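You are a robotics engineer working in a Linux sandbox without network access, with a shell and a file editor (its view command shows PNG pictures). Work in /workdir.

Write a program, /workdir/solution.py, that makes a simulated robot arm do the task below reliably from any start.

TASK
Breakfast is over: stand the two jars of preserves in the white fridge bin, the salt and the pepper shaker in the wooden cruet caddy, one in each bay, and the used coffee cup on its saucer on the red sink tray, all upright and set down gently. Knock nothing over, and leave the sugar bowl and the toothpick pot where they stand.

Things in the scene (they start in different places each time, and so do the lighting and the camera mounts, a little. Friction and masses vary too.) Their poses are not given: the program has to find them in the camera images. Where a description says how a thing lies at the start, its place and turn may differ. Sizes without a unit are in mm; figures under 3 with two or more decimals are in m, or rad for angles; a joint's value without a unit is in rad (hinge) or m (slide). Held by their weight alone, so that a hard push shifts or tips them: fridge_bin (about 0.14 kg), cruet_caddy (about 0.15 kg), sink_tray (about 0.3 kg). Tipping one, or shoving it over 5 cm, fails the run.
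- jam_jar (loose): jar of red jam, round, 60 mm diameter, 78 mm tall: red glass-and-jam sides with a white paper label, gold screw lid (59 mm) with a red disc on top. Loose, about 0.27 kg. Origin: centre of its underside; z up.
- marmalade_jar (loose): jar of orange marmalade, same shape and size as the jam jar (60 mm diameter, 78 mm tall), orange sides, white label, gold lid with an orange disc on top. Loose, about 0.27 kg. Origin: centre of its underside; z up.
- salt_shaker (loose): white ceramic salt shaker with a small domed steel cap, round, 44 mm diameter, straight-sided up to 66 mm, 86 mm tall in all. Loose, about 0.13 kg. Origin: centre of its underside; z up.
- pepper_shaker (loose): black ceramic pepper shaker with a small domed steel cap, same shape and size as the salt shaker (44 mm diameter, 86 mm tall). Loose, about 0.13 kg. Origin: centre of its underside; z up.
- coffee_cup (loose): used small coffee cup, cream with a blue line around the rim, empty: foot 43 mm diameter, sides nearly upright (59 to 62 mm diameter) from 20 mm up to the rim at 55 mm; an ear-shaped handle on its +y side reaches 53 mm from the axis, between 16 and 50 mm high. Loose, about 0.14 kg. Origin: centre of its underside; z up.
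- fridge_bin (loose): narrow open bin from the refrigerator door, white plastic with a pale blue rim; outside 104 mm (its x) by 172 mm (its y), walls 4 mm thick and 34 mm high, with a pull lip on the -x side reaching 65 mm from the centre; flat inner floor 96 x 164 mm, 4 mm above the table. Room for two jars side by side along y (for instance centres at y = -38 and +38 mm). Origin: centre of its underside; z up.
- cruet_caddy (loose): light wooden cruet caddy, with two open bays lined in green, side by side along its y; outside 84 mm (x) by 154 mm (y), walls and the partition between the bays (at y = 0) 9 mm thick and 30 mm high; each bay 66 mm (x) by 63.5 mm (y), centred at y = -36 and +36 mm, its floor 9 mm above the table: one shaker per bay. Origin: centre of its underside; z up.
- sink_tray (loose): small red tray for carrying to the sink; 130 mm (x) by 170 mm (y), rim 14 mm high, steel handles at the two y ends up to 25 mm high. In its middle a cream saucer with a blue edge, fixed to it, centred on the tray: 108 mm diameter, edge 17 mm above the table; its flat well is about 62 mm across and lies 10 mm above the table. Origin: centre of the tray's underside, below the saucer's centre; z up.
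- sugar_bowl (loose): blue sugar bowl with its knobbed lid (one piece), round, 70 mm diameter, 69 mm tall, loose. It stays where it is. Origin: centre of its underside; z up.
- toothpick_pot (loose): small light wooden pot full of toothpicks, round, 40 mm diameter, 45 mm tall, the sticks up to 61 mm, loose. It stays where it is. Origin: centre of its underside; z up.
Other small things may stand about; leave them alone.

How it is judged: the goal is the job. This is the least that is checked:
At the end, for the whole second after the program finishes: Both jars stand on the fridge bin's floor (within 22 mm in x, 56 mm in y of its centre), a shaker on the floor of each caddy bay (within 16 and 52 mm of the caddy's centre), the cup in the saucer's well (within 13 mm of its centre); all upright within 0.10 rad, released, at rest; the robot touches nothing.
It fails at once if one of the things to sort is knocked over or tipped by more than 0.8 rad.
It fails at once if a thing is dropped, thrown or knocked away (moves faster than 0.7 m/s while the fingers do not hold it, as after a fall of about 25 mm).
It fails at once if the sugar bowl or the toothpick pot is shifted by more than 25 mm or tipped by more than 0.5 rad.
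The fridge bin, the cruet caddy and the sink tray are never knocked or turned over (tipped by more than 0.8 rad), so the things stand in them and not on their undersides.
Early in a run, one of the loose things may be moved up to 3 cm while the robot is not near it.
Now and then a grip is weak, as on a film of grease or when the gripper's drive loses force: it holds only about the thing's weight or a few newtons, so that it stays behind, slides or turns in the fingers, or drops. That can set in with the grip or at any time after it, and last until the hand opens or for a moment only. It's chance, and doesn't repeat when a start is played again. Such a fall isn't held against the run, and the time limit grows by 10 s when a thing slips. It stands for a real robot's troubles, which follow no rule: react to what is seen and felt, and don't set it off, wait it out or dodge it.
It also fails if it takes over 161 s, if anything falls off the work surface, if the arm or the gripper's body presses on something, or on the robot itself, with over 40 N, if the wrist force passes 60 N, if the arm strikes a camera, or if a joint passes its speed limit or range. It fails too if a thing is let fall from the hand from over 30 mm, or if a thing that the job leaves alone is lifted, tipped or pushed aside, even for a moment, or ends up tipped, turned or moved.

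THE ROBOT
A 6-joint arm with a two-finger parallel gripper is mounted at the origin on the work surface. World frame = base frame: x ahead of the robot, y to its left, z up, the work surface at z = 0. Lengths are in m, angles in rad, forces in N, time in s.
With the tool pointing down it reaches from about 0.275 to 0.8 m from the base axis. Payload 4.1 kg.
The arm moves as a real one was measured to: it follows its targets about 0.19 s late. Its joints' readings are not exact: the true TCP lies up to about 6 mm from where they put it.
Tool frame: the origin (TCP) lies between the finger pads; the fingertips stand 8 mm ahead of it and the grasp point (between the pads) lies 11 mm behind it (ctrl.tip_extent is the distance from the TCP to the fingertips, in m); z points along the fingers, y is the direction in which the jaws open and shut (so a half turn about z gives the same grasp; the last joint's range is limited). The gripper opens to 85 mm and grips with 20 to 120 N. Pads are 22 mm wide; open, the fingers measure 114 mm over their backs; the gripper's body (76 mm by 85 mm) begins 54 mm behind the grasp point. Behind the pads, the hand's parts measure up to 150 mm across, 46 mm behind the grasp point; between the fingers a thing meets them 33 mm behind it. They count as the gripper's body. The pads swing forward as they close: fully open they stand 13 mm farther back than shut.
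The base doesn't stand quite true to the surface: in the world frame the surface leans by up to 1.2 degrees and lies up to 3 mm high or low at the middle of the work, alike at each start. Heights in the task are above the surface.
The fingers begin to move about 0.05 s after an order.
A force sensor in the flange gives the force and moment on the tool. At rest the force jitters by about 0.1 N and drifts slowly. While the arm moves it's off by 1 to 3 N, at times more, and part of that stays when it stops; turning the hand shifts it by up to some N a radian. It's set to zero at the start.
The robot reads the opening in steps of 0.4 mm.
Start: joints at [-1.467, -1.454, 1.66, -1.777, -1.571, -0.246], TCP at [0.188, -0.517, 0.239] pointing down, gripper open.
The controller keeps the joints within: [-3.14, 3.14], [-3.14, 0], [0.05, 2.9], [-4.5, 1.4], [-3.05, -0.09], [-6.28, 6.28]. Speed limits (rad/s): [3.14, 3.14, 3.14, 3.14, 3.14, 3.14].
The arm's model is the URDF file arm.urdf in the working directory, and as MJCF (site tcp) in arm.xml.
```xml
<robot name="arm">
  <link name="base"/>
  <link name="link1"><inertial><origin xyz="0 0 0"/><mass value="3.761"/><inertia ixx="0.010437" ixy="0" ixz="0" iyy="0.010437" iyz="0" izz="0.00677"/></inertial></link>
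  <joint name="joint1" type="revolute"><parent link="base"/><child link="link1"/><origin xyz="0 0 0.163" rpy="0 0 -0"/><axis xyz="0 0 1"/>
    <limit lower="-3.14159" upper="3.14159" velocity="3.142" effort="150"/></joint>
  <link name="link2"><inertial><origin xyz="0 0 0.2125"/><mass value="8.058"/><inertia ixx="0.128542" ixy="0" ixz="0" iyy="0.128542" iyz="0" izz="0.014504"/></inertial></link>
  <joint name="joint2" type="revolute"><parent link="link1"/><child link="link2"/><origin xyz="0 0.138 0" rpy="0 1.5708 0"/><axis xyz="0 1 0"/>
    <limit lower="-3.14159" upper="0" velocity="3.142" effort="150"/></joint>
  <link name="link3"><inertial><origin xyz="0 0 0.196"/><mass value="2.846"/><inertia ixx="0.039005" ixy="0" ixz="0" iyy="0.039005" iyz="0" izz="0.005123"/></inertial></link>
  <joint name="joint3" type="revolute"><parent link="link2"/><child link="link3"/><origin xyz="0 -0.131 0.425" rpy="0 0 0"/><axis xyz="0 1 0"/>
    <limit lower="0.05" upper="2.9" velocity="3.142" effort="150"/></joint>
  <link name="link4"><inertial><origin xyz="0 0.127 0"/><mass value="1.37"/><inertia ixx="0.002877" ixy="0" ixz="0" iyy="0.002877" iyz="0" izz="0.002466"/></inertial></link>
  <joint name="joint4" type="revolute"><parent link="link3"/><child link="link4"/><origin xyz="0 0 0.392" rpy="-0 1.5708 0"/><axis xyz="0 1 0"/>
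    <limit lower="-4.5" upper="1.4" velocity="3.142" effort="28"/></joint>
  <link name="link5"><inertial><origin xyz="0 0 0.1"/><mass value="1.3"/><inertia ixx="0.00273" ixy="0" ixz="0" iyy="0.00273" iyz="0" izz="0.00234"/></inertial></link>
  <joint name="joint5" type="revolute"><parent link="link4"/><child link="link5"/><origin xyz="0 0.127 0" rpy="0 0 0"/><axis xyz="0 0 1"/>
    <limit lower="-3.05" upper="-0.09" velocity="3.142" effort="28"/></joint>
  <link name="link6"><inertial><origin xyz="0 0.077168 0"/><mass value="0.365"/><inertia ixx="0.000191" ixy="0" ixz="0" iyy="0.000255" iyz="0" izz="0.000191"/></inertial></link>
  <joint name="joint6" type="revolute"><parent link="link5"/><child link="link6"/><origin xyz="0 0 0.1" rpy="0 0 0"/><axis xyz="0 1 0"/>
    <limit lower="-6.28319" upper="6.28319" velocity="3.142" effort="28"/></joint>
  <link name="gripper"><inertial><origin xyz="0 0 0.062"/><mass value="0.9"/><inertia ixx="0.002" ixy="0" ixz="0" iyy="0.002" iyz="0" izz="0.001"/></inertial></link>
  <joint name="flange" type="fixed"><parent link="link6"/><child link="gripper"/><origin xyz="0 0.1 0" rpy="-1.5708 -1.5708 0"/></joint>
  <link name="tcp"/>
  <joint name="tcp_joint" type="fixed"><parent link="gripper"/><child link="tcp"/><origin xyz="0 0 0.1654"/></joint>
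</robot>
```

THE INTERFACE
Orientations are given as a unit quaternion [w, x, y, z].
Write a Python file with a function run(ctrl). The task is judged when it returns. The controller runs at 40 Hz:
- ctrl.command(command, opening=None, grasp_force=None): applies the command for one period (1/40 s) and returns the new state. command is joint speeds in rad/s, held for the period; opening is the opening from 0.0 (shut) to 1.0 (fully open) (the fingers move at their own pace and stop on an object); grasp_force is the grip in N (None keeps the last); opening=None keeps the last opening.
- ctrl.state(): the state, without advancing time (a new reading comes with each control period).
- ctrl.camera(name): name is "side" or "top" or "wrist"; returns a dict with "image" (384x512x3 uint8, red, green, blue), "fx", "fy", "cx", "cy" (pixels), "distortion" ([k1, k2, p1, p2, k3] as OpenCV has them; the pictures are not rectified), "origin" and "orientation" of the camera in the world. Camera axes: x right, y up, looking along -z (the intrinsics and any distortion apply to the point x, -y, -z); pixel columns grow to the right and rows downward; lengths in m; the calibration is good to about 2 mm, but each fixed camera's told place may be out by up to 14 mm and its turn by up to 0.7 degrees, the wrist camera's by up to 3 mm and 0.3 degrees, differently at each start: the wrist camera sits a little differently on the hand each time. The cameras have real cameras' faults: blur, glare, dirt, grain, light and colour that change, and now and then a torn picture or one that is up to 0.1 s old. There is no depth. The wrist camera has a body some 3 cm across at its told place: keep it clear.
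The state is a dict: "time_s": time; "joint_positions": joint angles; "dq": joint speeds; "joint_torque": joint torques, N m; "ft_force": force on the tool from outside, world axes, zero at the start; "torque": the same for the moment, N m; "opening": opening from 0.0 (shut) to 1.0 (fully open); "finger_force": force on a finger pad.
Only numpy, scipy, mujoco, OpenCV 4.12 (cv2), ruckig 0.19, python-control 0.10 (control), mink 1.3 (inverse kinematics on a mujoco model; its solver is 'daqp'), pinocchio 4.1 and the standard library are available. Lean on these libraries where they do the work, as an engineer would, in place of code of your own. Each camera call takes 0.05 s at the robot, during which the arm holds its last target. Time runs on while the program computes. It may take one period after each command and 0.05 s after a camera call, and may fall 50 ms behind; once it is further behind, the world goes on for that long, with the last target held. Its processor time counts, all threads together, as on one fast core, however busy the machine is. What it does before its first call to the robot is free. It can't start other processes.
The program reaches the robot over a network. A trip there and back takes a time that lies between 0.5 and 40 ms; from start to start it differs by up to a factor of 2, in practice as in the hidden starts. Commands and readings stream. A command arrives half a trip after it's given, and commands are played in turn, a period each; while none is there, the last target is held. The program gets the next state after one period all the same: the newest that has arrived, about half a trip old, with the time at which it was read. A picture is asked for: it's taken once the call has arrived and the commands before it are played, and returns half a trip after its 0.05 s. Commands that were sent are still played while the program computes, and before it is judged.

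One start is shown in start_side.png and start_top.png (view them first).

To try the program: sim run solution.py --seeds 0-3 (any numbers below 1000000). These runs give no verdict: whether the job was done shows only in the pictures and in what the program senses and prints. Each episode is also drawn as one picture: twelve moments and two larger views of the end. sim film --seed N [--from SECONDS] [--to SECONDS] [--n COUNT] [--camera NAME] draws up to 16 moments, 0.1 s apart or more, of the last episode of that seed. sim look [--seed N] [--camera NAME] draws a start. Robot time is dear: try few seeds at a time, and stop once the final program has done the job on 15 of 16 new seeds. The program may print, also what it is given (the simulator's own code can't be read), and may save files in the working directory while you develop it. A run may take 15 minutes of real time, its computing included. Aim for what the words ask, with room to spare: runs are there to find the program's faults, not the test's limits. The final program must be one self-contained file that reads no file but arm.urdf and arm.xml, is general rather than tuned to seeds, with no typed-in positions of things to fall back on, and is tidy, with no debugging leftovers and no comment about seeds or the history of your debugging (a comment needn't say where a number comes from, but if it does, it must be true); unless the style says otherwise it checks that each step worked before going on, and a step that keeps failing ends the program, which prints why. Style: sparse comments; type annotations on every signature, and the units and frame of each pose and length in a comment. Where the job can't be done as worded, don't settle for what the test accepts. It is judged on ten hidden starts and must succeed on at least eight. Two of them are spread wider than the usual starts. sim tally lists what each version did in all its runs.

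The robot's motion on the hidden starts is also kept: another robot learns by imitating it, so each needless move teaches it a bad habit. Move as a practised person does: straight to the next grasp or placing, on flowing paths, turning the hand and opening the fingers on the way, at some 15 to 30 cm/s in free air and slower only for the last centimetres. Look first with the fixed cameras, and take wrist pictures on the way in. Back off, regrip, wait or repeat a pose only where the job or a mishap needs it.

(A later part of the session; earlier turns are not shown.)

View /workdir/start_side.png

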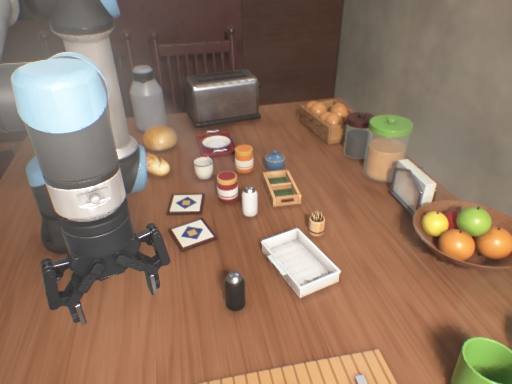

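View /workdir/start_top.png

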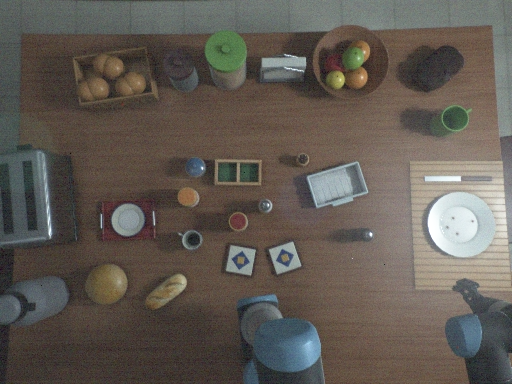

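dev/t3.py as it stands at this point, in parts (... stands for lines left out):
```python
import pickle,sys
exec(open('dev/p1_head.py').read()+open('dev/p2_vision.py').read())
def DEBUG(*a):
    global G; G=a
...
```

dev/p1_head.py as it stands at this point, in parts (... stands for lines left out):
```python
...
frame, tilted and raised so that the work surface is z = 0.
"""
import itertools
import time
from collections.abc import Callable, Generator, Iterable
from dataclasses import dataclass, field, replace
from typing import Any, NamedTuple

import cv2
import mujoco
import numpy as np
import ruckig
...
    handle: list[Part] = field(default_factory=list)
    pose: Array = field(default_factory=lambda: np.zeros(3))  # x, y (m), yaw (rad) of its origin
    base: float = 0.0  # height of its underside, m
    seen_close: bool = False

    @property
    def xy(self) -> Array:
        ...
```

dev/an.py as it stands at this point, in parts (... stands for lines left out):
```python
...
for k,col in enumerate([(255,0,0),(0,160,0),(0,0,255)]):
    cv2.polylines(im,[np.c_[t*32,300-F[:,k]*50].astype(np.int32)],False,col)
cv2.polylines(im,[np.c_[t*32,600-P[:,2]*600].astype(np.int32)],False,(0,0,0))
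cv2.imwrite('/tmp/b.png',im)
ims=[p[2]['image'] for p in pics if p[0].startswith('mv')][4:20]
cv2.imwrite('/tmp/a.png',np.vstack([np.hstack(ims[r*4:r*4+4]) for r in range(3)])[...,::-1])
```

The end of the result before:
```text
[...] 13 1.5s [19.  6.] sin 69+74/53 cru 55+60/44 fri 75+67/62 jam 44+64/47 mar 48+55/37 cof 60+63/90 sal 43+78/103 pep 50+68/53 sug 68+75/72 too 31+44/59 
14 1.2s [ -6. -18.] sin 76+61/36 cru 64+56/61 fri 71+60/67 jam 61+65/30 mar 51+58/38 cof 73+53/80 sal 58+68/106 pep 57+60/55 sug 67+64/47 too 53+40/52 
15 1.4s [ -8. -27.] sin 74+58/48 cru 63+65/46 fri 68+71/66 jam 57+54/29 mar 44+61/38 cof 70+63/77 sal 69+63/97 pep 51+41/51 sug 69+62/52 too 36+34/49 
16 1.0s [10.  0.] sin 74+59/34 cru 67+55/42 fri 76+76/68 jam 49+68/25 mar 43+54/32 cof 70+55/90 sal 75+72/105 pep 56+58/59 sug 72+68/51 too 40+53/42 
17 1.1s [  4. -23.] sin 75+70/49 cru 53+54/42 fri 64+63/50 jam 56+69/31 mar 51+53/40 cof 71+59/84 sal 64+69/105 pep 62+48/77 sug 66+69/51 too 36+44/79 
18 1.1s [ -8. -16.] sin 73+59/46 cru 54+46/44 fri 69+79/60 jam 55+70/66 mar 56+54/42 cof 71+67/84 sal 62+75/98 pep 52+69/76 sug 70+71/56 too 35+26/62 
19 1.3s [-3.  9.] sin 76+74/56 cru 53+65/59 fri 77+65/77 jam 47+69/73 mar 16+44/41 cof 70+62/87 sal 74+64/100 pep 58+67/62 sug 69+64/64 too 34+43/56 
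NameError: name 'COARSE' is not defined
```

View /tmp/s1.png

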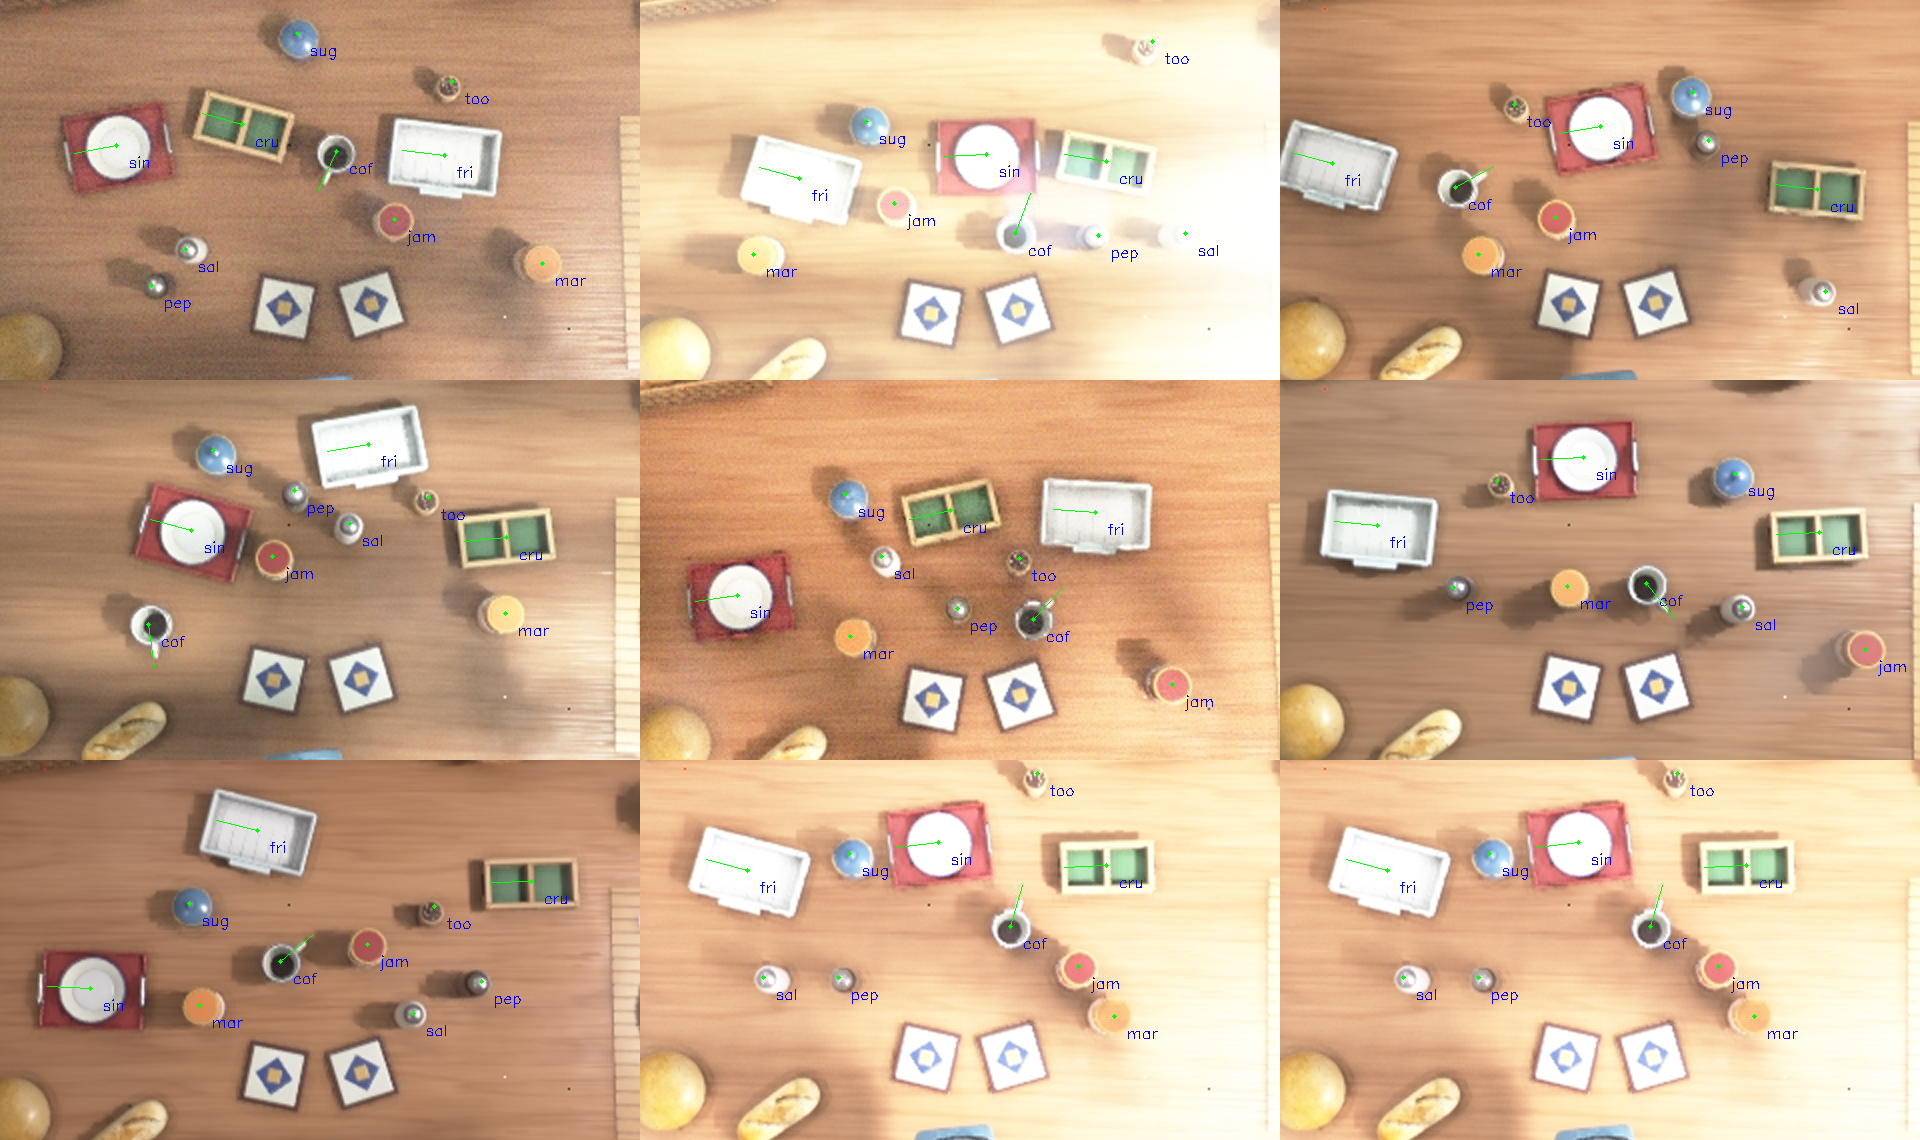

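```bash
cd /workdir; python - <<'E'
s=open('dev/p2_vision.py').read()
s=s.replace("        self.offset = np.zeros(3)  # a pose in the side view less the same in the top view: x, y (m), yaw (rad)\n","")
s=s.replace("""        if self.chosen:
            self.offset = np.median([s.side.pose - s.top.pose for s in self.chosen.values()], axis=0)
""","").replace("self.search(thing, self.top, 0.02)","self.search(thing, self.top, 0.028)").replace("self.search(thing, self.side, 0.02)","self.search(thing, self.side, 0.028)")
s=s.replace("DEBUG(self.chosen, self.candidates, self.offset)","DEBUG(self.chosen, self.candidates, self.offset(np.array([.5,0,0])))")
s=s.replace('''    thing: Thing
    top: Match
    side: Match
''','''    thing: Thing
    top: Match
    side: Match
    pose: Array  # from both: x, y (m), yaw (rad)
''')
s=s[:s.index("            if finder is self.top:")]+'''            offset = self.offset(find.pose)
            if finder is self.top:
                top, side = find, self.side.match(model, find.pose + offset, 0.004, span)
            else:
                top, side = self.top.match(model, find.pose - offset, 0.004, span), find
            pose = top.pose + 0.3 * offset if top.score > 0.6 * side.score else side.pose - 0.7 * offset
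            self.candidates.append(Sighting(thing, top, side, pose))
        self.assign()

    def offset(self, pose: Array) -> Array:
        """A pose in the side view less the same in the top view, near pose: x, y (m), yaw (rad)."""
        sure = [s for s in self.chosen.values() if s.score > self.SURE]
        if not sure:
            return np.zeros(3)
        weights = [1 / (np.sum((s.pose[:2] - pose[:2]) ** 2) + 0.01) for s in sure]
        return np.average([s.side.pose - s.top.pose for s in sure], axis=0, weights=weights)

    def assign(self) -> None:
        """Gives each thing its best sighting and each place to one thing, containers first."""
        self.chosen = {}
        for sighting in sorted(self.candidates, key=lambda s: (s.thing.is_round, -s.score)):
            thing, pose = sighting.thing, sighting.pose
            if thing not in self.chosen and all(o.distance(pose[:2]) > 0.6 * thing.half[0] for o in self.chosen):
                thing.pose = pose.copy()
                self.chosen[thing] = sighting


'''
s=s.replace('''        grid, score, visible = self.scores(replace(thing, pose=pose), cell, span, others)
        inner = score[1:-1, 1:-1]
''','''        grid, score, visible = self.scores(replace(thing, pose=pose), cell, span, others)
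        inner = score[1:-1, 1:-1].copy()
        for other in others:
            if other.name != thing.name and other.is_round and thing.is_round and span > 0.02:
                inner[other.distance(grid.points()[1:-1, 1:-1]) < 0.005] = 0
''').replace("others: Iterable[Thing]","others: Sequence[Thing]").replace("in_front: Iterable[Thing]","in_front: Sequence[Thing]")
open('dev/p2_vision.py','w').write(s)
s=open('dev/p1_head.py').read()
s=s.replace("Generator, Iterable","Generator, Sequence").replace("import mujoco","import mink\nimport mujoco").replace("import time\n","import time\nfrom collections import deque\n").replace("    seen_close: bool = False\n","")
open('dev/p1_head.py','w').write(s)
E
cat > dev/p3_motion.py <<'E'
# ---------------------------------------------------------------- arm and hand
# A hand pose is (x, y, z, yaw) of the TCP in the table frame (m, rad), the fingers pointing down.

PERIOD = 1 / 40  # s
STROKE = 0.085  # gap between the open pads, m
LEVEL_LIMITS = (0.27, 0.8, 5.0)  # speed, acceleration and jerk; m and s
UPRIGHT_LIMITS = (0.22, 0.9, 6.0)
TURN_LIMITS = (1.6, 4.5, 30.0)  # rad and s
CREEP = 0.012  # speed of the last millimetres of a set-down, m/s


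def hand_axes(yaw: float) -> Array:
    """Tool axes in the table frame, for yaw in rad."""
    return Rotation.from_euler("xz", [np.pi, yaw]).as_matrix()


def hand_pose(position: Array, axes: Array) -> Array:
    """From the TCP's position (m) and axes in the world frame."""
    x_axis = TABLE_AXES.T @ axes[:, 0]
    return np.r_[TABLE_AXES.T @ (position - TABLE_ORIGIN), np.arctan2(x_axis[1], x_axis[0])]


def ramp(distances: Sequence[float], *limits: tuple[float, float, float]) -> Array:
    """Progress from 0 to 1, period by period, of a smooth rest-to-rest move over distances (m or rad)."""
    move, path = ruckig.InputParameter(1), ruckig.Trajectory(1)
    bounds = np.min([np.divide(limit, max(abs(d), 1e-4)) for d, limit in zip(distances, limits)], axis=0)
    move.current_position, move.target_position = [0.0], [1.0]
    move.max_velocity, move.max_acceleration, move.max_jerk = bounds[:, None].tolist()
    ruckig.Ruckig(1).calculate(move, path)
    return np.array([path.at_time(t)[0][0] for t in np.arange(0, path.duration + PERIOD, PERIOD)])


class Follower:
    """Leads each coordinate of a hand pose smoothly to a target that may change at any time."""

    def __init__(self, pose: Array) -> None:
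        self.planner = ruckig.Ruckig(4, PERIOD)
        self.now, self.next = ruckig.InputParameter(4), ruckig.OutputParameter(4)
        self.now.current_position = pose.tolist()
        self.now.synchronization = ruckig.Synchronization.No
        limits = np.array([LEVEL_LIMITS, LEVEL_LIMITS, UPRIGHT_LIMITS, TURN_LIMITS]).T.tolist()
        self.now.max_velocity, self.now.max_acceleration, self.now.max_jerk = limits

    @property
    def pose(self) -> Array:
        return np.array(self.now.current_position)

    def step(self, target: Array, creep: bool = False) -> Array:
        """One period towards target; with creep it sinks on slowly, past the target's height."""
        self.now.target_position = target.tolist()
        self.now.target_velocity = [0.0, 0.0, -CREEP * creep, 0.0]
        speed, position = ruckig.ControlInterface.Velocity, ruckig.ControlInterface.Position
        arrived = creep and self.pose[2] < target[2] + CREEP * PERIOD
        self.now.per_dof_control_interface = [position, position, speed if arrived else position, position]
        self.planner.update(self.now, self.next)
        self.next.pass_to_input(self.now)
        return self.pose


class Arm:
    """Streams hand poses to the robot, and works on vision jobs between the commands."""

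    def __init__(self, ctrl: Any) -> None:
        self.ctrl = ctrl
        model = mujoco.MjModel.from_xml_path("arm.xml")
        self.commanded, self.measured = mink.Configuration(model), mink.Configuration(model)
        self.task = mink.FrameTask("tcp", "site", position_cost=1.0, orientation_cost=0.5)
        self.limits = [mink.ConfigurationLimit(model), mink.VelocityLimit(model, {f"joint{i}": 2.6 for i in range(1, 7)})]
        self.jobs: deque[Job] = deque()
        self.lifts: deque[float] = deque(maxlen=16)  # latest upward forces on the tool, N
        self.opening, self.grip = 1.0, 30.0  # as ordered; share of the stroke, N
        self.read(ctrl.state())
        self.commanded.update(self.state["joint_positions"])
        self.target = self.pose.copy()  # hand pose last commanded
        self.velocity = np.zeros(4)  # of the target, m/s and rad/s
        shot = ctrl.camera("wrist")
        camera = mink.SE3(np.r_[shot["orientation"], shot["origin"]])
        self.tcp_in_camera = camera.inverse() @ self.measured.get_transform_frame_to_world("tcp", "site")

    def read(self, state: dict[str, Any]) -> None:
        self.state = state
        self.measured.update(state["joint_positions"])
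        tcp = self.measured.get_transform_frame_to_world("tcp", "site")
        self.pose = hand_pose(tcp.translation(), tcp.rotation().as_matrix())  # as measured
        self.lifts.append(float(state["ft_force"][2]))

    @property
    def gap(self) -> float:
        """Between the pads, m."""
        return self.state["opening"] * STROKE

    @property
    def push(self) -> float:
        """Recent rise of the upward force on the tool, N."""
        return self.lifts[-1] - float(np.median(self.lifts))

    def step(self, pose: Array | None = None) -> None:
        """One period towards a hand pose, or holding the last one."""
        deadline = time.process_time() + 0.012
        while self.jobs and time.process_time() < deadline:
            try:
                next(self.jobs[0])
            except StopIteration:
                self.jobs.popleft()
        pose = self.target if pose is None else pose
        self.velocity, self.target = (pose - self.target) / PERIOD, pose.copy()
        axes = mink.SO3.from_matrix(TABLE_AXES @ hand_axes(pose[3]))
        self.task.set_target(mink.SE3.from_rotation_and_translation(axes, TABLE_ORIGIN + TABLE_AXES @ pose[:3]))
        speeds = mink.solve_ik(self.commanded, [self.task], PERIOD, "daqp", damping=1e-8, limits=self.limits)
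        self.commanded.integrate_inplace(speeds, PERIOD)
        self.read(self.ctrl.command(speeds, opening=self.opening, grasp_force=self.grip))

    def brake(self) -> None:
        """Brings the hand to rest along its way."""
        velocity = self.velocity
        for share in np.linspace(1, 0, 2 + int(np.linalg.norm(velocity[:3]) / (1.5 * PERIOD)))[1:]:
            self.step(self.target + share * velocity * PERIOD)

    def rise(self, z: float) -> None:
        """Straight up to a TCP height of z (m)."""
        start, way = self.target, np.array([0, 0, max(z - self.target[2], 0), 0])
        for share in ramp([way[2]], UPRIGHT_LIMITS):
            self.step(start + share * way)

    def fixed_view(self, name: str) -> View:
        """The median of three pictures, which sheds grain and tears."""
        shots = [self.ctrl.camera(name) for _ in range(3)]
        return View({**shots[0], "image": np.sort([shot["image"] for shot in shots], axis=0)[1]})

    def wrist_view(self) -> tuple[View, Array]:
        """A picture with the fingers masked out, and the hand pose at which it was taken."""
        shot = self.ctrl.camera("wrist")
        inward = 91 * (1 - self.state["opening"])  # pixels, as are the outlines
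        left = np.array([(45, 295), (125, 278), (158, 235), (200, 235), (200, 315), (225, 336)]) + [inward, 0]
        right = np.array([(362, 333), (362, 235), (404, 235), (448, 283)]) - [inward, 0]
        fingers = np.vstack([[(0, 384), (0, 340)], left, right, [(512, 296), (512, 384)]])
        tcp = mink.SE3(np.r_[shot["orientation"], shot["origin"]]) @ self.tcp_in_camera
        view = View({**shot, "image": cv2.medianBlur(shot["image"], 3)}, fingers)
        return view, hand_pose(tcp.translation(), tcp.rotation().as_matrix())


class Disc(NamedTuple):
    """A piece of the hand or of its load: its footprint and underside relative to the TCP, m."""
    x: float  # along the tool's x axis
    y: float  # to the left of that, seen from above
    radius: float
    bottom: float

    def centres(self, poses: Array) -> Array:
        """(n, 2) places in m, for (n, 4) hand poses."""
        cos, sin = np.cos(poses[:, 3]), np.sin(poses[:, 3])
        return poses[:, :2] + np.c_[cos * self.x - sin * self.y, sin * self.x + cos * self.y]


def hand_discs(gap: float) -> list[Disc]:
    """Body, pads and finger links, with gap (m) between the pads."""
    return [Disc(0, 0, 0.048, 0.060), Disc(0, 0, 0.030, 0.044),
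            *(Disc(0, side * (gap / 2 + 0.007), 0.014, -0.005) for side in (-1, 1)),
            *(Disc(0, side * (gap / 2 + 0.013), 0.020, 0.024) for side in (-1, 1))]


def clearance(discs: list[Disc], poses: Array, obstacles: list[Thing]) -> Array:
    """Least level gap (m) to an obstacle that reaches up to the hand, for each of (n, 4) hand poses."""
    gaps = np.full(len(poses), 1.0)
    for disc, thing in itertools.product(discs, obstacles):
        if poses[0, 2] + disc.bottom < thing.base + thing.height + 0.005:
            gaps = np.minimum(gaps, thing.distance(disc.centres(poses)) - disc.radius)
    return gaps


def touching_height(discs: list[Disc], poses: Array, obstacles: list[Thing], margin: float) -> Array:
    """TCP height (m) at which the hand, widened by margin (m), meets an obstacle, for each of (n, 4) poses."""
    heights = np.zeros(len(poses))
    for disc in discs:
        centres = disc.centres(poses)
        for thing in obstacles:
            over = thing.distance(centres) < disc.radius + margin
            heights = np.maximum(heights, over * (thing.base + thing.height - disc.bottom))
    return heights


class Arch:
    """A move up, across and down, the three overlapping as far as the obstacles allow."""
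    HEADROOM = 0.018  # m
    LOWEST = 0.065  # in transit, over whatever else may lie on the table, m

    def __init__(self, start: Array, goal: Array, discs: list[Disc], obstacles: list[Thing], straight: float) -> None:
        """start, goal: hand poses; straight: how far (m) to rise before moving across."""
        self.start, self.way = start, (goal - start) * [1, 1, 0, 1]
        length = np.linalg.norm(self.way[:2])
        self.progress = ramp([length, self.way[3]], LEVEL_LIMITS, TURN_LIMITS)
        poses = start + self.progress[:, None] * self.way
        sweep = length + 0.05 * abs(self.way[3])
        gone, left = self.progress * sweep, (1 - self.progress) * sweep
        near = np.minimum(gone, left)
        must = touching_height(discs, poses, obstacles, 0.008) + np.minimum(0.002 + 0.5 * near, self.HEADROOM)
        wish = np.maximum(touching_height(discs, poses, obstacles, 0.035) + self.HEADROOM,
                          self.LOWEST - min(disc.bottom for disc in discs))
        wish = np.min([wish, start[2] + straight + 2 * gone, goal[2] + 0.01 + 2 * left], axis=0)
        need = np.where(near > 0.003, np.maximum(must, wish), 0)
        self.top = max(need.max(), goal[2] + 0.04, min(start[2], goal[2] + 0.1) - 0.008) + 0.008  # TCP height, m
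        rising = start[2] + (self.top - start[2]) * ramp([self.top - start[2]], UPRIGHT_LIMITS)
        sinking = self.top - (self.top - goal[2]) * ramp([self.top - goal[2]], UPRIGHT_LIMITS)
        ticks = np.arange(len(need))
        climb = (rising < need[:, None]).sum(axis=1)
        spare = np.where(need > goal[2], (sinking >= need[:, None]).sum(axis=1), len(need))
        self.set_off = int(max(0, (climb - ticks).max()))  # periods from the start, as is the next
        self.sink_from = max(self.set_off + int((ticks - spare).max()) + 1, len(rising) - 4 if self.top > start[2] else 0)

    def across(self, tick: int) -> Array:
        """The level part of the move so far: x, y (m), 0, yaw (rad)."""
        return self.progress[np.clip(tick - self.set_off, 0, len(self.progress) - 1)] * self.way


E
cat > dev/p4_task.py <<'E'
# ---------------------------------------------------------------- the job

class Mishap(Exception):
    """A step went wrong and can be tried again."""


class Slot(NamedTuple):
    container: Thing
    y: float  # in the container's frame, m
    floor: float  # height, m
    slack: tuple[float, float]  # how far off along the container's x and y a thing still stands well, m

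    @property
    def xy(self) -> Array:
        return self.container.xy + turn(self.container.pose[2]) @ [0, self.y]

    def holds(self, xy: Array) -> bool:
        return bool(np.all(np.abs((xy - self.xy) @ turn(self.container.pose[2])) < self.slack))


@dataclass
class Load:
    """A thing in the hand."""
    thing: Thing
    depth: float  # from the TCP down to its underside, m
    yaw: float  # its yaw less the hand's, rad
    gap: float  # between the pads when gripped, m
    offset: Array = field(default_factory=lambda: np.zeros(2))  # of its axis from the TCP, as for Disc, m
    slip: float = 0.0  # how far it has slid down since, m

    def at(self, hand: Array) -> Thing:
        """The thing as it hangs at a hand pose."""
        pose = np.r_[hand[:2] + turn(hand[3]) @ self.offset, hand[3] + self.yaw]
        return replace(self.thing, pose=pose, base=hand[2] - self.depth - self.slip)

    def discs(self) -> list[Disc]:
        bottom = -self.depth - self.slip
        discs = [Disc(*self.offset, self.thing.half[0], bottom)]
        if self.thing.handle:
            discs.append(Disc(*(self.offset + turn(self.yaw) @ [0, 0.042]), 0.011, bottom + 0.016))
        return discs


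def grip_height(thing: Thing) -> float:
    """TCP height (m) above the thing's underside: a deep grip, the palm 10 mm clear of its top."""
    return max(thing.height - 0.034, 0.028)


def crosses(start: Array, end: Array, point: Array) -> bool:
    """Whether a load carried from start to end passes over point (each x, y in m)."""
    way = end - start
    return bool(np.linalg.norm(start + way * np.clip((point - start) @ way / (way @ way), 0, 1) - point) < 0.065)


def plan_moves(things: dict[str, Thing], start: Array) -> list[tuple[Thing, Slot]]:
    """The order and slots with the shortest way from start (x, y in m) and few loads carried over things."""
    jars = [Slot(things["fridge_bin"], y, 0.004, (0.019, 0.015)) for y in (-0.039, 0.039)]
    bays = [Slot(things["cruet_caddy"], y, 0.009, (0.013, 0.013)) for y in (-0.036, 0.036)]
    saucer = Slot(things["sink_tray"], 0.0, 0.010, (0.008, 0.008))
    movers = [things[n] for n in ("jam_jar", "marmalade_jar", "salt_shaker", "pepper_shaker", "coffee_cup")]
    plans = []
    for jar_slots, bay_slots in itertools.product((jars, jars[::-1]), (bays, bays[::-1])):
        slots = [*jar_slots, *bay_slots, saucer]
        sources, goals = [m.xy for m in movers], [s.xy for s in slots]
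        before, after = ([[i != j and crosses(sources[i], goals[i], places[j]) for j in range(5)] for i in range(5)]
                         for places in (sources, goals))
        for order in itertools.permutations(range(5)):
            way = np.array([start, *(place for i in order for place in (sources[i], goals[i]))])
            crossings = sum(before[i][j] + after[j][i] for i, j in itertools.combinations(order, 2))
            cost = np.linalg.norm(np.diff(way, axis=0), axis=1).sum() + 0.1 * crossings
            plans.append((cost, [(movers[i], slots[i]) for i in order]))
    return min(plans, key=lambda plan: plan[0])[1]


class Clearing:
    TRIES = 4
    YAWS = np.arange(-42, 43) / 10  # hand yaws to choose from, well inside the last joint's range, rad

    def __init__(self, ctrl: Any) -> None:
        self.things = make_things()
        self.arm = Arm(ctrl)
        self.load: Load | None = None
        self.surveyed: dict[Thing, Array] = {}  # x, y by the fixed cameras, of things not yet seen from close by, m
        self.drifts: list[Array] = []  # x, y by the wrist camera less those, m
        self.fixes: list[Array] = []  # x, y of the thing being approached, picture by picture, m
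        self.looking = False
        self.misplaced: list[tuple[Thing, Slot]] = []

    def run(self) -> None:
        Survey(self.arm.fixed_view("top"), self.arm.fixed_view("side")).locate(list(self.things.values()))
        self.surveyed = {thing: thing.xy.copy() for thing in self.things.values()}
        moves = deque(plan_moves(self.things, self.arm.pose[:2]))
        tries: Counter[Thing] = Counter()
        while moves:
            thing, slot = moves.popleft()
            while True:
                tries[thing] += 1
                if tries[thing] > self.TRIES:
                    raise Failure(f"the {thing.name} is not in its place after {self.TRIES} tries")
                try:
                    if tries[thing] > 1 and self.load is None and self.find_again(thing, slot):
                        break
                    if self.load is None:
                        self.pick(thing, slot)
                    self.place(slot)
                    break
                except Mishap as mishap:
                    print(f"{thing.name}: {mishap}")
            if not moves:
                self.arm.rise(0.14)
                while self.arm.jobs:
                    self.arm.step()
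                moves, self.misplaced = deque(self.misplaced), []
        print("Everything is in its place.")

    def obstacles(self, *but: Thing) -> list[Thing]:
        return [t for t in self.things.values() if t not in but and not (self.load and t is self.load.thing)]

    # -------- looking

    def refit(self, view: View, thing: Thing, others: list[Thing], span: float = 0.048) -> Job:
        """Updates the thing's pose from a wrist picture; returns whether it was found within span (m)."""
        match = view.match(thing, thing.pose, 0.003, span, others)
        yield
        if thing.is_round:
            for _ in range(1 + (np.linalg.norm(match.pose[:2] - thing.xy) > 0.006)):
                match = view.match(thing, match.pose, 0.0015, 0.009, others)
                yield
        else:
            match = yield from view.match_yaw(thing, match.pose, 0.002, 0.04, others)
        DEBUG_FIT(view, thing, match)
        if match.score < 0.25 or match.visible < (0.55 if thing.is_round else 0.25):
            return False
        thing.pose = match.pose
        if thing.handle:
            yaws, fit = view.handle_yaw(thing, thing.pose, 0.0015, others)
            if fit.max() > 0.4:
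                thing.pose[2] = yaws[np.argmax(fit + 0.2 * np.cos(yaws - thing.pose[2]))]
        if thing in self.surveyed:
            self.drifts.append(thing.xy - self.surveyed.pop(thing))
            for other, xy in self.surveyed.items():
                other.pose[:2] = xy + np.median(self.drifts, axis=0)
        return True

    def study(self, view: View, hand: Array, target: Thing, with_neighbours: bool) -> Job:
        """Takes in a wrist picture from the way in: the load, the target, then what stands around it."""
        others = self.obstacles()
        if self.load:
            yield from self.gauge_slip(view, hand)
            others.append(self.load.at(hand))
        if (yield from self.refit(view, target, others)):
            self.fixes.append(target.xy.copy())
        for thing in self.obstacles(target) if with_neighbours else ():
            if thing.distance(target.xy) < 0.11 and view.covers(np.r_[thing.xy, thing.height]) and not thing.base:
                yield from self.refit(view, thing, others)
        self.looking = False

    def gauge_slip(self, view: View, hand: Array) -> Job:
        """A load that has slid down seems shifted towards the camera; the shift tells how far."""
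        load = self.load
        for _ in range(3):
            held = load.at(hand)
            match = view.match(held, held.pose, 0.0015, 0.018)
            yield
            ray = view.origin - np.r_[held.xy, held.base + 0.5 * held.height]
            slide = float((match.pose[:2] - held.xy) @ ray[:2] / (ray[:2] @ ray[:2]) * ray[2])
            DEBUG_FIT(view, held, match, slide)
            if match.score < 0.25 or abs(slide) < 0.003:
                return
            load.slip = float(np.clip(load.slip + slide, 0, 0.04))

    def gauge_grip(self, view: View, hand: Array, load: Load) -> Job:
        """Measures where the thing sits between the pads while it still stands."""
        held = load.at(hand)
        match = view.match(held, held.pose, 0.0015, 0.012)
        DEBUG_FIT(view, held, match)
        if match.score > 0.25:
            load.offset = (match.pose[:2] - hand[:2]) @ turn(hand[3])
        yield

    def check_placing(self, view: View, thing: Thing, slot: Slot) -> Job:
        match = view.match(thing, thing.pose, 0.0015, 0.018)
        DEBUG_FIT(view, thing, match, slot.xy)
        if match.score < 0.2 or not slot.holds(match.pose[:2]):
            print(f"{thing.name}: not seen standing in its place")
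            self.misplaced.append((thing, slot))
        else:
            thing.pose = match.pose
        yield

    def find_again(self, thing: Thing, slot: Slot) -> bool:
        raise Failure("lost")

    # -------- moving

    def best_yaw(self, discs: list[Disc], place: Array, obstacles: list[Thing], costs: Array) -> tuple[Array, Array]:
        """Adds to the costs of YAWS a charge for little room at place (x, y, z in m); returns costs and room."""
        room = clearance(discs, np.c_[np.tile(place, (len(self.YAWS), 1)), self.YAWS], obstacles)
        return costs + 15 * np.maximum(0.03 - room, 0) + 300 * np.maximum(0.01 - room, 0), room

    def placing_costs(self, thing: Thing, slot: Slot) -> Array:
        discs = hand_discs(2 * thing.half[0] + 0.018)
        if self.load:
            discs += self.load.discs()[1:]
        place = np.r_[slot.xy, slot.floor + grip_height(thing)]
        return self.best_yaw(discs, place, self.obstacles(thing, slot.container), 0 * self.YAWS)[0]

    def picking_yaw(self, thing: Thing, slot: Slot, gap: float, yaw: float) -> float:
        """The hand yaw (rad) with room for fingers gap (m) apart and little turning from yaw and on to the slot."""
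        onward = (0.7 * np.abs(self.YAWS - self.YAWS[:, None]) + self.placing_costs(thing, slot)).min(axis=1)
        costs = 0.8 * np.abs(self.YAWS - yaw) + onward
        if thing.handle:
            askew = np.abs(np.cos(self.YAWS - thing.pose[2]))
            costs += 1.5 * askew + 30 * np.maximum(askew - 0.55, 0)
        place = np.r_[thing.xy, thing.base + grip_height(thing)]
        return float(self.YAWS[np.argmin(self.best_yaw(hand_discs(gap), place, self.obstacles(thing), costs)[0])])

    def approach(self, target: Thing, aim: Callable[[], Array], gap: float | None = None) -> None:
        """Flies to the hand pose aim(), which wrist pictures of target correct on the way in.

        With a load it goes on until that touches down. gap (m) is what the fingers open to on the way.
        """
        arm, load = self.arm, self.load
        discs = hand_discs(max(arm.gap, gap or 0)) + (load.discs() if load else [])
        goal = aim()
        arch = Arch(arm.target, goal, discs, self.obstacles(), 0.03 if load else 0.0)
        follower = Follower(arm.target)
        self.fixes, pictures, stale = [], 0, True
        for tick in range(1200):
            if stale or self.looking:
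                goal = aim()
            stale = self.looking or bool(arm.jobs)
            distance = np.linalg.norm(arm.pose[:2] - goal[:2])
            agreed = len(self.fixes) > 1 and np.linalg.norm(self.fixes[-1] - self.fixes[-2]) < 0.005
            is_high = arm.pose[2] > arch.top - 0.02 or tick > arch.sink_from
            if not (agreed or self.looking) and is_high and distance < (0.025 if pictures else 0.075):
                if pictures == 6:
                    arm.brake()
                    raise Mishap(f"no clear sight of the {target.name}")
                arm.jobs.append(self.study(*arm.wrist_view(), target, not self.fixes))
                self.looking, pictures = True, pictures + 1
            wanted = goal - arch.way
            error = np.abs(wanted - follower.pose)
            sink = (tick >= arch.sink_from and np.hypot(*error[:2]) < 0.008 and error[3] < 0.2
                    and (agreed or 0 < len(self.fixes) and pictures < 3))
            if not sink:
                wanted[2] = arch.top + (load.slip if load else 0)
            if gap and tick > arch.set_off + 8:
                arm.opening = min(gap / STROKE, 1.0)
            arm.step(follower.step(wanted, creep=bool(load and sink)) + arch.across(tick))
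            if self.has_arrived(goal, sink):
                return
        raise Failure(f"the hand does not get to the {target.name}")

    def has_arrived(self, goal: Array, sinking: bool) -> bool:
        """Judges what the hand feels on its way to the hand pose goal."""
        arm, load = self.arm, self.load
        above = arm.pose[2] - goal[2]
        if load and arm.gap < load.gap - 0.012:
            load.thing.pose = load.at(arm.pose).pose
            self.load = None
            arm.brake()
            raise Mishap("it slipped out of the fingers")
        if sinking and arm.push > (4.0 if load and above < 0.004 else 9.0):
            arm.step(np.r_[arm.target[:2], arm.pose[2], arm.target[3]])
            if load and above < 0.006:
                return True
            arm.rise(arm.pose[2] + 0.03)
            raise Mishap(f"it met something {above * 1000:.0f} mm too high")
        if load and above < -0.016:
            arm.brake()
            raise Mishap("nothing is under it")
        return not load and sinking and above < 0.004 and np.linalg.norm(arm.target - goal) < 0.001

    def pick(self, thing: Thing, slot: Slot) -> None:
        arm = self.arm
        width = 2 * thing.half[0]
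        gap = min(width + 0.024, STROKE)
        yaw = self.picking_yaw(thing, slot, gap, arm.target[3])

        def aim() -> Array:
            nonlocal yaw
            goal = np.r_[thing.xy, thing.base + grip_height(thing), yaw]
            if (clearance(hand_discs(gap), goal[None], self.obstacles(thing))[0] < 0.006
                    or thing.handle and abs(np.cos(yaw - thing.pose[2])) > 0.7):
                goal[3] = yaw = self.picking_yaw(thing, slot, gap, yaw)
            return goal

        self.approach(thing, aim, gap)
        arm.opening = 0.0
        gaps = deque([arm.gap], maxlen=3)
        for tick in range(30):
            arm.step()
            gaps.append(arm.gap)
            if tick > 5 and np.ptp(gaps) < 0.0005:
                break
        if abs(arm.gap - width) > 0.006:
            found = arm.gap
            self.release(gap)
            raise Mishap(f"the fingers closed to {found * 1000:.0f} mm, not {width * 1000:.0f}")
        view, hand = arm.wrist_view()
        self.load = Load(thing, hand[2] - thing.base, thing.pose[2] - hand[3], arm.gap)
        arm.jobs.append(self.gauge_grip(view, hand, self.load))

    def place(self, slot: Slot) -> None:
        arm, load = self.arm, self.load
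        thing = load.thing
        yaw = self.YAWS[np.argmin(self.placing_costs(thing, slot) + 0.7 * np.abs(self.YAWS - arm.target[3]))]

        def aim() -> Array:
            return np.r_[slot.xy - turn(yaw) @ load.offset, slot.floor + load.depth + load.slip + 0.003, yaw]

        self.approach(slot.container, aim)
        thing.pose, thing.base = load.at(arm.pose).pose, slot.floor
        self.load = None
        self.release(load.gap + 0.018)
        arm.jobs.append(self.check_placing(arm.wrist_view()[0], thing, slot))

    def release(self, gap: float) -> None:
        """Opens the fingers to gap (m)."""
        self.arm.opening = min(gap / STROKE, 1.0)
        for _ in range(40):
            self.arm.step()
            if self.arm.gap > self.arm.opening * STROKE - 0.004:
                return
        raise Failure("the fingers do not open")


def run(ctrl: Any) -> None:
    try:
        Clearing(ctrl).run()
    except Failure as failure:
        print(f"Stopped: {failure}.")
E
sed -i 's/from collections import deque/from collections import Counter, deque/' dev/p1_head.py
cat > dev/rec.py <<'E'


# ======== development recorder
import pickle
LOG={'steps':[],'pics':[],'fits':[],'ev':[]}; NOW=[0.0]
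def DEBUG(ch,cand,off):
    print(' '.join(f'{t.name[:3]}({t.xy[0]*1000:.0f},{t.xy[1]*1000:.0f}) {s.top.score*100:.0f}+{s.side.score*100:.0f}' for t,s in ch.items()))
def DEBUG_FIT(view,thing,m,extra=None):
    LOG['fits'].append((NOW[0],view.idx,thing.name,thing.pose.copy(),thing.base,tuple(m),extra))
_vi=View.__init__
def _init(self,*a,**k): _vi(self,*a,**k); self.idx=len(LOG['pics'])-1
View.__init__=_init
class Rec:
    def __init__(s,c): s.c=c; s.tip_extent=c.tip_extent
    def state(s): return s.c.state()
    def command(s,v,opening=None,grasp_force=None):
        st=s.c.command(v,opening=opening,grasp_force=grasp_force); NOW[0]=st['time_s']; LOG['steps'].append((st,np.array(v),opening,ARM[0].target.copy())); return st
    def camera(s,n):
        c=s.c.camera(n); LOG['pics'].append((NOW[0],n,c,s.c.state())); return c
ARM=[None]; _ai=Arm.__init__
def _ainit(self,c): ARM[0]=self; _ai(self,c)
Arm.__init__=_ainit
for _n in ('pick','place','find_again'):
    def _mk(f,n):
        def g(self,*a,**k):
            LOG['ev'].append((NOW[0],n,a[0].name if n!='place' else self.load.thing.name)); return f(self,*a,**k)
        return g
    setattr(Clearing,_n,_mk(getattr(Clearing,_n),_n))
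_print=print
def print(*a): _print(f'[{NOW[0]:.1f}]',*a)
_run=run
def run(ctrl):
    try: _run(Rec(ctrl))
    finally:
        o=LOG['pics'][1][2]['origin']; tag=f'{int(abs(o[0]*1e5+o[1]*1e7))%100000}'
        _print('log',tag); pickle.dump(LOG,open(f'/workdir/data/run_{tag}.pkl','wb'))
E
cat > dev/build.sh <<'E'
cd /workdir; cat dev/p1_head.py dev/p2_vision.py dev/p3_motion.py dev/p4_task.py > dev/full.py; grep -v DEBUG dev/full.py > solution.py; cat dev/full.py dev/rec.py > dev/run.py
E
sh dev/build.sh; OMP_NUM_THREADS=1 python dev/t3.py | cut -c1-200
cat > dev/fake.py <<'E'
# kinematic stand-in: checks the motion code without using the robot
import sys,pickle; exec(open('dev/full.py').read())
DEBUG=DEBUG_FIT=lambda *a:None
D=pickle.load(open(f'data/start{sys.argv[1]}.pkl','rb'))
class C:
    def __init__(s): s.q=D[0][2]['joint_positions'].copy(); s.h=deque([s.q.copy()]*8,maxlen=8); s.o=1.;s.t=0;s.f=0;s.L=[]
    def state(s): return dict(time_s=s.t,joint_positions=s.h[0],opening=s.o,ft_force=np.array([0,0,s.f]),finger_force=30)
    def command(s,v,opening=None,grasp_force=None):
        s.q=s.q+v/40; s.h.append(s.q); s.t+=.025; lo=2*cur[0].half[0]/.085
        s.o=max(s.o+np.clip(opening-s.o,-.04,.04),min(lo,s.o)); s.f=0
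        if K.load and K.arm.velocity[2]<0 and K.arm.pose[2]<cur[1].floor+K.load.depth: s.f=10
        s.L.append((s.t,*K.arm.target,np.abs(v).max())); return s.state()
    def camera(s,n): s.t+=.05; return D[{'top':0,'side':1,'wrist':2}[n]][1]
cur=[0,0]
def study(self,v,h,t,w):
    yield
    self.fixes.append(t.xy.copy()); self.looking=False
def nop(*a): yield
Clearing.study=study; Clearing.gauge_grip=Clearing.check_placing=nop
_p=Clearing.pick
def pk(s,t,sl): cur[:]=t,sl; print(round(c.t,1),t.name); _p(s,t,sl)
Clearing.pick=pk; Arm.wrist_view=lambda s:(None,s.pose)
c=C(); K=Clearing(c); K.run(); L=np.array(c.L); print(c.t,L[:,5].max())
im=np.full((900,1600,3),255,np.uint8); s=np.r_[0,np.cumsum(np.linalg.norm(np.diff(L[:,1:3],axis=0),axis=1))]
for a,z in zip(s,L[:,3]): cv2.circle(im,(int(a*500+10),int(200-z*500)),1,(0,0,0),-1)
v=np.linalg.norm(np.diff(L[:,1:4],axis=0),axis=1)*40
for y,col in((600-v*1000,(255,0,0)),(900-L[1:,3]*1200,(0,0,255)),(750-L[1:,4]*50,(0,150,0))): cv2.polylines(im,[np.int32(np.c_[L[1:,0]*45,y])],False,col)
cv2.imwrite('/tmp/b.png',im)
E
python dev/fake.py 1
```

View /tmp/b.png

```text
 0 1.4s [ 10. -44.] sin 73+55/48 cru 65+44/59 fri 70+52/57 jam 51+51/53 mar 51+48/84 cof 75+62/72 sal 66+66/86 pep 51+51/77 sug 71+52/50 too 21+28/69 
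 1 1.3s [-14. -13.] sin 63+58/35 cru 61+42/45 fri 62+69/66 jam 51+66/73 mar 56+54/40 cof 70+64/90 sal 71+48/101 pep 61+69/81 sug 69+71/53 too 42+40/69 
 2 1.0s [-4.  5.] sin 72+78/37 cru 64+66/67 fri 68+75/62 jam 46+66/24 mar 40+60/39 cof 69+72/91 sal 71+78/102 pep 59+66/73 sug 66+76/54 too 43+48/47 
 3 0.9s [ -2. -11.] sin 74+49/46 cru 55+57/38 fri 67+60/54 jam 53+68/69 mar 62+51/42 cof 73+67/80 sal 55+70/102 pep 56+64/71 sug 67+67/47 too 35+38/68 
 4 1.4s [  2. -15.] sin 69+71/50 cru 55+53/58 fri 68+71/65 jam 58+65/61 mar 47+53/46 cof 65+69/81 sal 67+72/98 pep 57+60/80 sug 64+71/51 too 51+29/49 
 5 1.1s [-1.  4.] sin 75+68/46 cru 58+47/57 fri 64+81/66 jam 60+72/28 mar 39+53/36 cof 71+64/91 sal 70+74/107 pep 45+58/70 sug 66+70/53 too 50+43/48 
 6 1.4s [-10.   7.] sin 74+49/52 cru 64+47/48 fri 62+74/70 jam 56+66/49 mar 53+56/45 cof 74+62/93 sal 61+76/107 pep 55+55/74 sug 66+73/54 too 37+41/71 
 7 1.2s [10. 15.] sin 72+67/38 cru 64+48/52 fri 59+61/58 jam 58+67/23 mar 40+53/45 cof 72+64/85 sal 60+65/99 pep 57+58/79 sug 71+65/55 too 37+40/49 
 8 0.9s [ -4. -17.] sin 72+72/48 cru 61+58/43 fri 68+64/64 jam 63+69/60 mar 59+53/32 cof 71+59/85 sal 65+64/98 pep 56+62/75 sug 68+69/51 too 52+49/52 
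 9 1.0s [-27.  -8.] sin 74+64/45 cru 61+62/64 fri 68+73/65 jam 46+35/39 mar 50+55/39 cof 70+68/94 sal 69+75/104 pep 42+76/54 sug 70+68/59 too 34+37/52 
10 1.1s [-1. 18.] sin 74+52/46 cru 62+54/85 fri 66+67/62 jam 50+62/25 mar 37+65/42 cof 73+67/79 sal 74+71/94 pep 47+73/76 sug 63+64/52 too 44+49/53 
11 1.1s [-14.  -4.] sin 76+57/38 cru 68+65/64 fri 81+67/68 jam 48+67/32 mar 46+46/36 cof 72+70/89 sal 77+65/106 pep 58+46/83 sug 72+70/60 too 43+31/61 
12 1.4s [-20.  -9.] sin 77+69/42 cru 67+62/71 fri 66+72/67 jam 57+69/31 mar 46+65/41 cof 71+63/85 sal 66+72/102 pep 61+64/51 sug 68+72/44 too 34+46/71 
13 1.3s [18.  9.] sin 69+74/53 cru 55+61/45 fri 75+67/64 jam 44+65/48 mar 48+55/37 cof 60+62/90 sal 43+78/103 pep 50+68/55 sug 68+74/76 too 31+44/59 
14 1.2s [ -5. -15.] sin 76+61/36 cru 64+59/71 fri 71+60/67 jam 61+64/30 mar 51+58/40 cof 73+52/81 sal 58+68/107 pep 57+58/57 sug 67+64/50 too 53+42/58 
15 1.2s [ -8. -30.] sin 74+58/48 cru 63+66/46 fri 68+73/67 jam 57+54/34 mar 44+60/37 cof 70+63/77 sal 69+65/100 pep 51+40/55 sug 69+62/52 too 36+34/49 
16 0.9s [10.  2.] sin 74+59/34 cru 67+56/44 fri 76+74/68 jam 49+68/25 mar 43+54/32 cof 70+55/90 sal 75+72/105 pep 56+59/59 sug 72+69/51 too 40+52/45 
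17 1.1s [  5. -20.] sin 75+70/49 cru 53+53/42 fri 64+62/50 jam 56+67/36 mar 51+54/41 cof 71+59/84 sal 64+69/105 pep 62+48/77 sug 66+68/52 too 33+29/55 
18 0.8s [ -8. -15.] sin 73+59/46 cru 54+47/44 fri 69+80/60 jam 55+70/68 mar 56+55/43 cof 71+66/84 sal 62+75/98 pep 52+69/76 sug 70+72/56 too 35+27/63 
19 1.5s [-4. 11.] sin 76+74/56 cru 53+67/59 fri 77+65/77 jam 47+70/74 mar 17+44/40 cof 70+62/87 sal 74+64/102 pep 58+67/62 sug 69+63/64 too 34+43/55 
0.3 jam_jar
5.7 pepper_shaker
11.1 salt_shaker
17.2 coffee_cup
22.0 marmalade_jar
Everything is in its place.
28.29999999999946 1.1937532958836337
```

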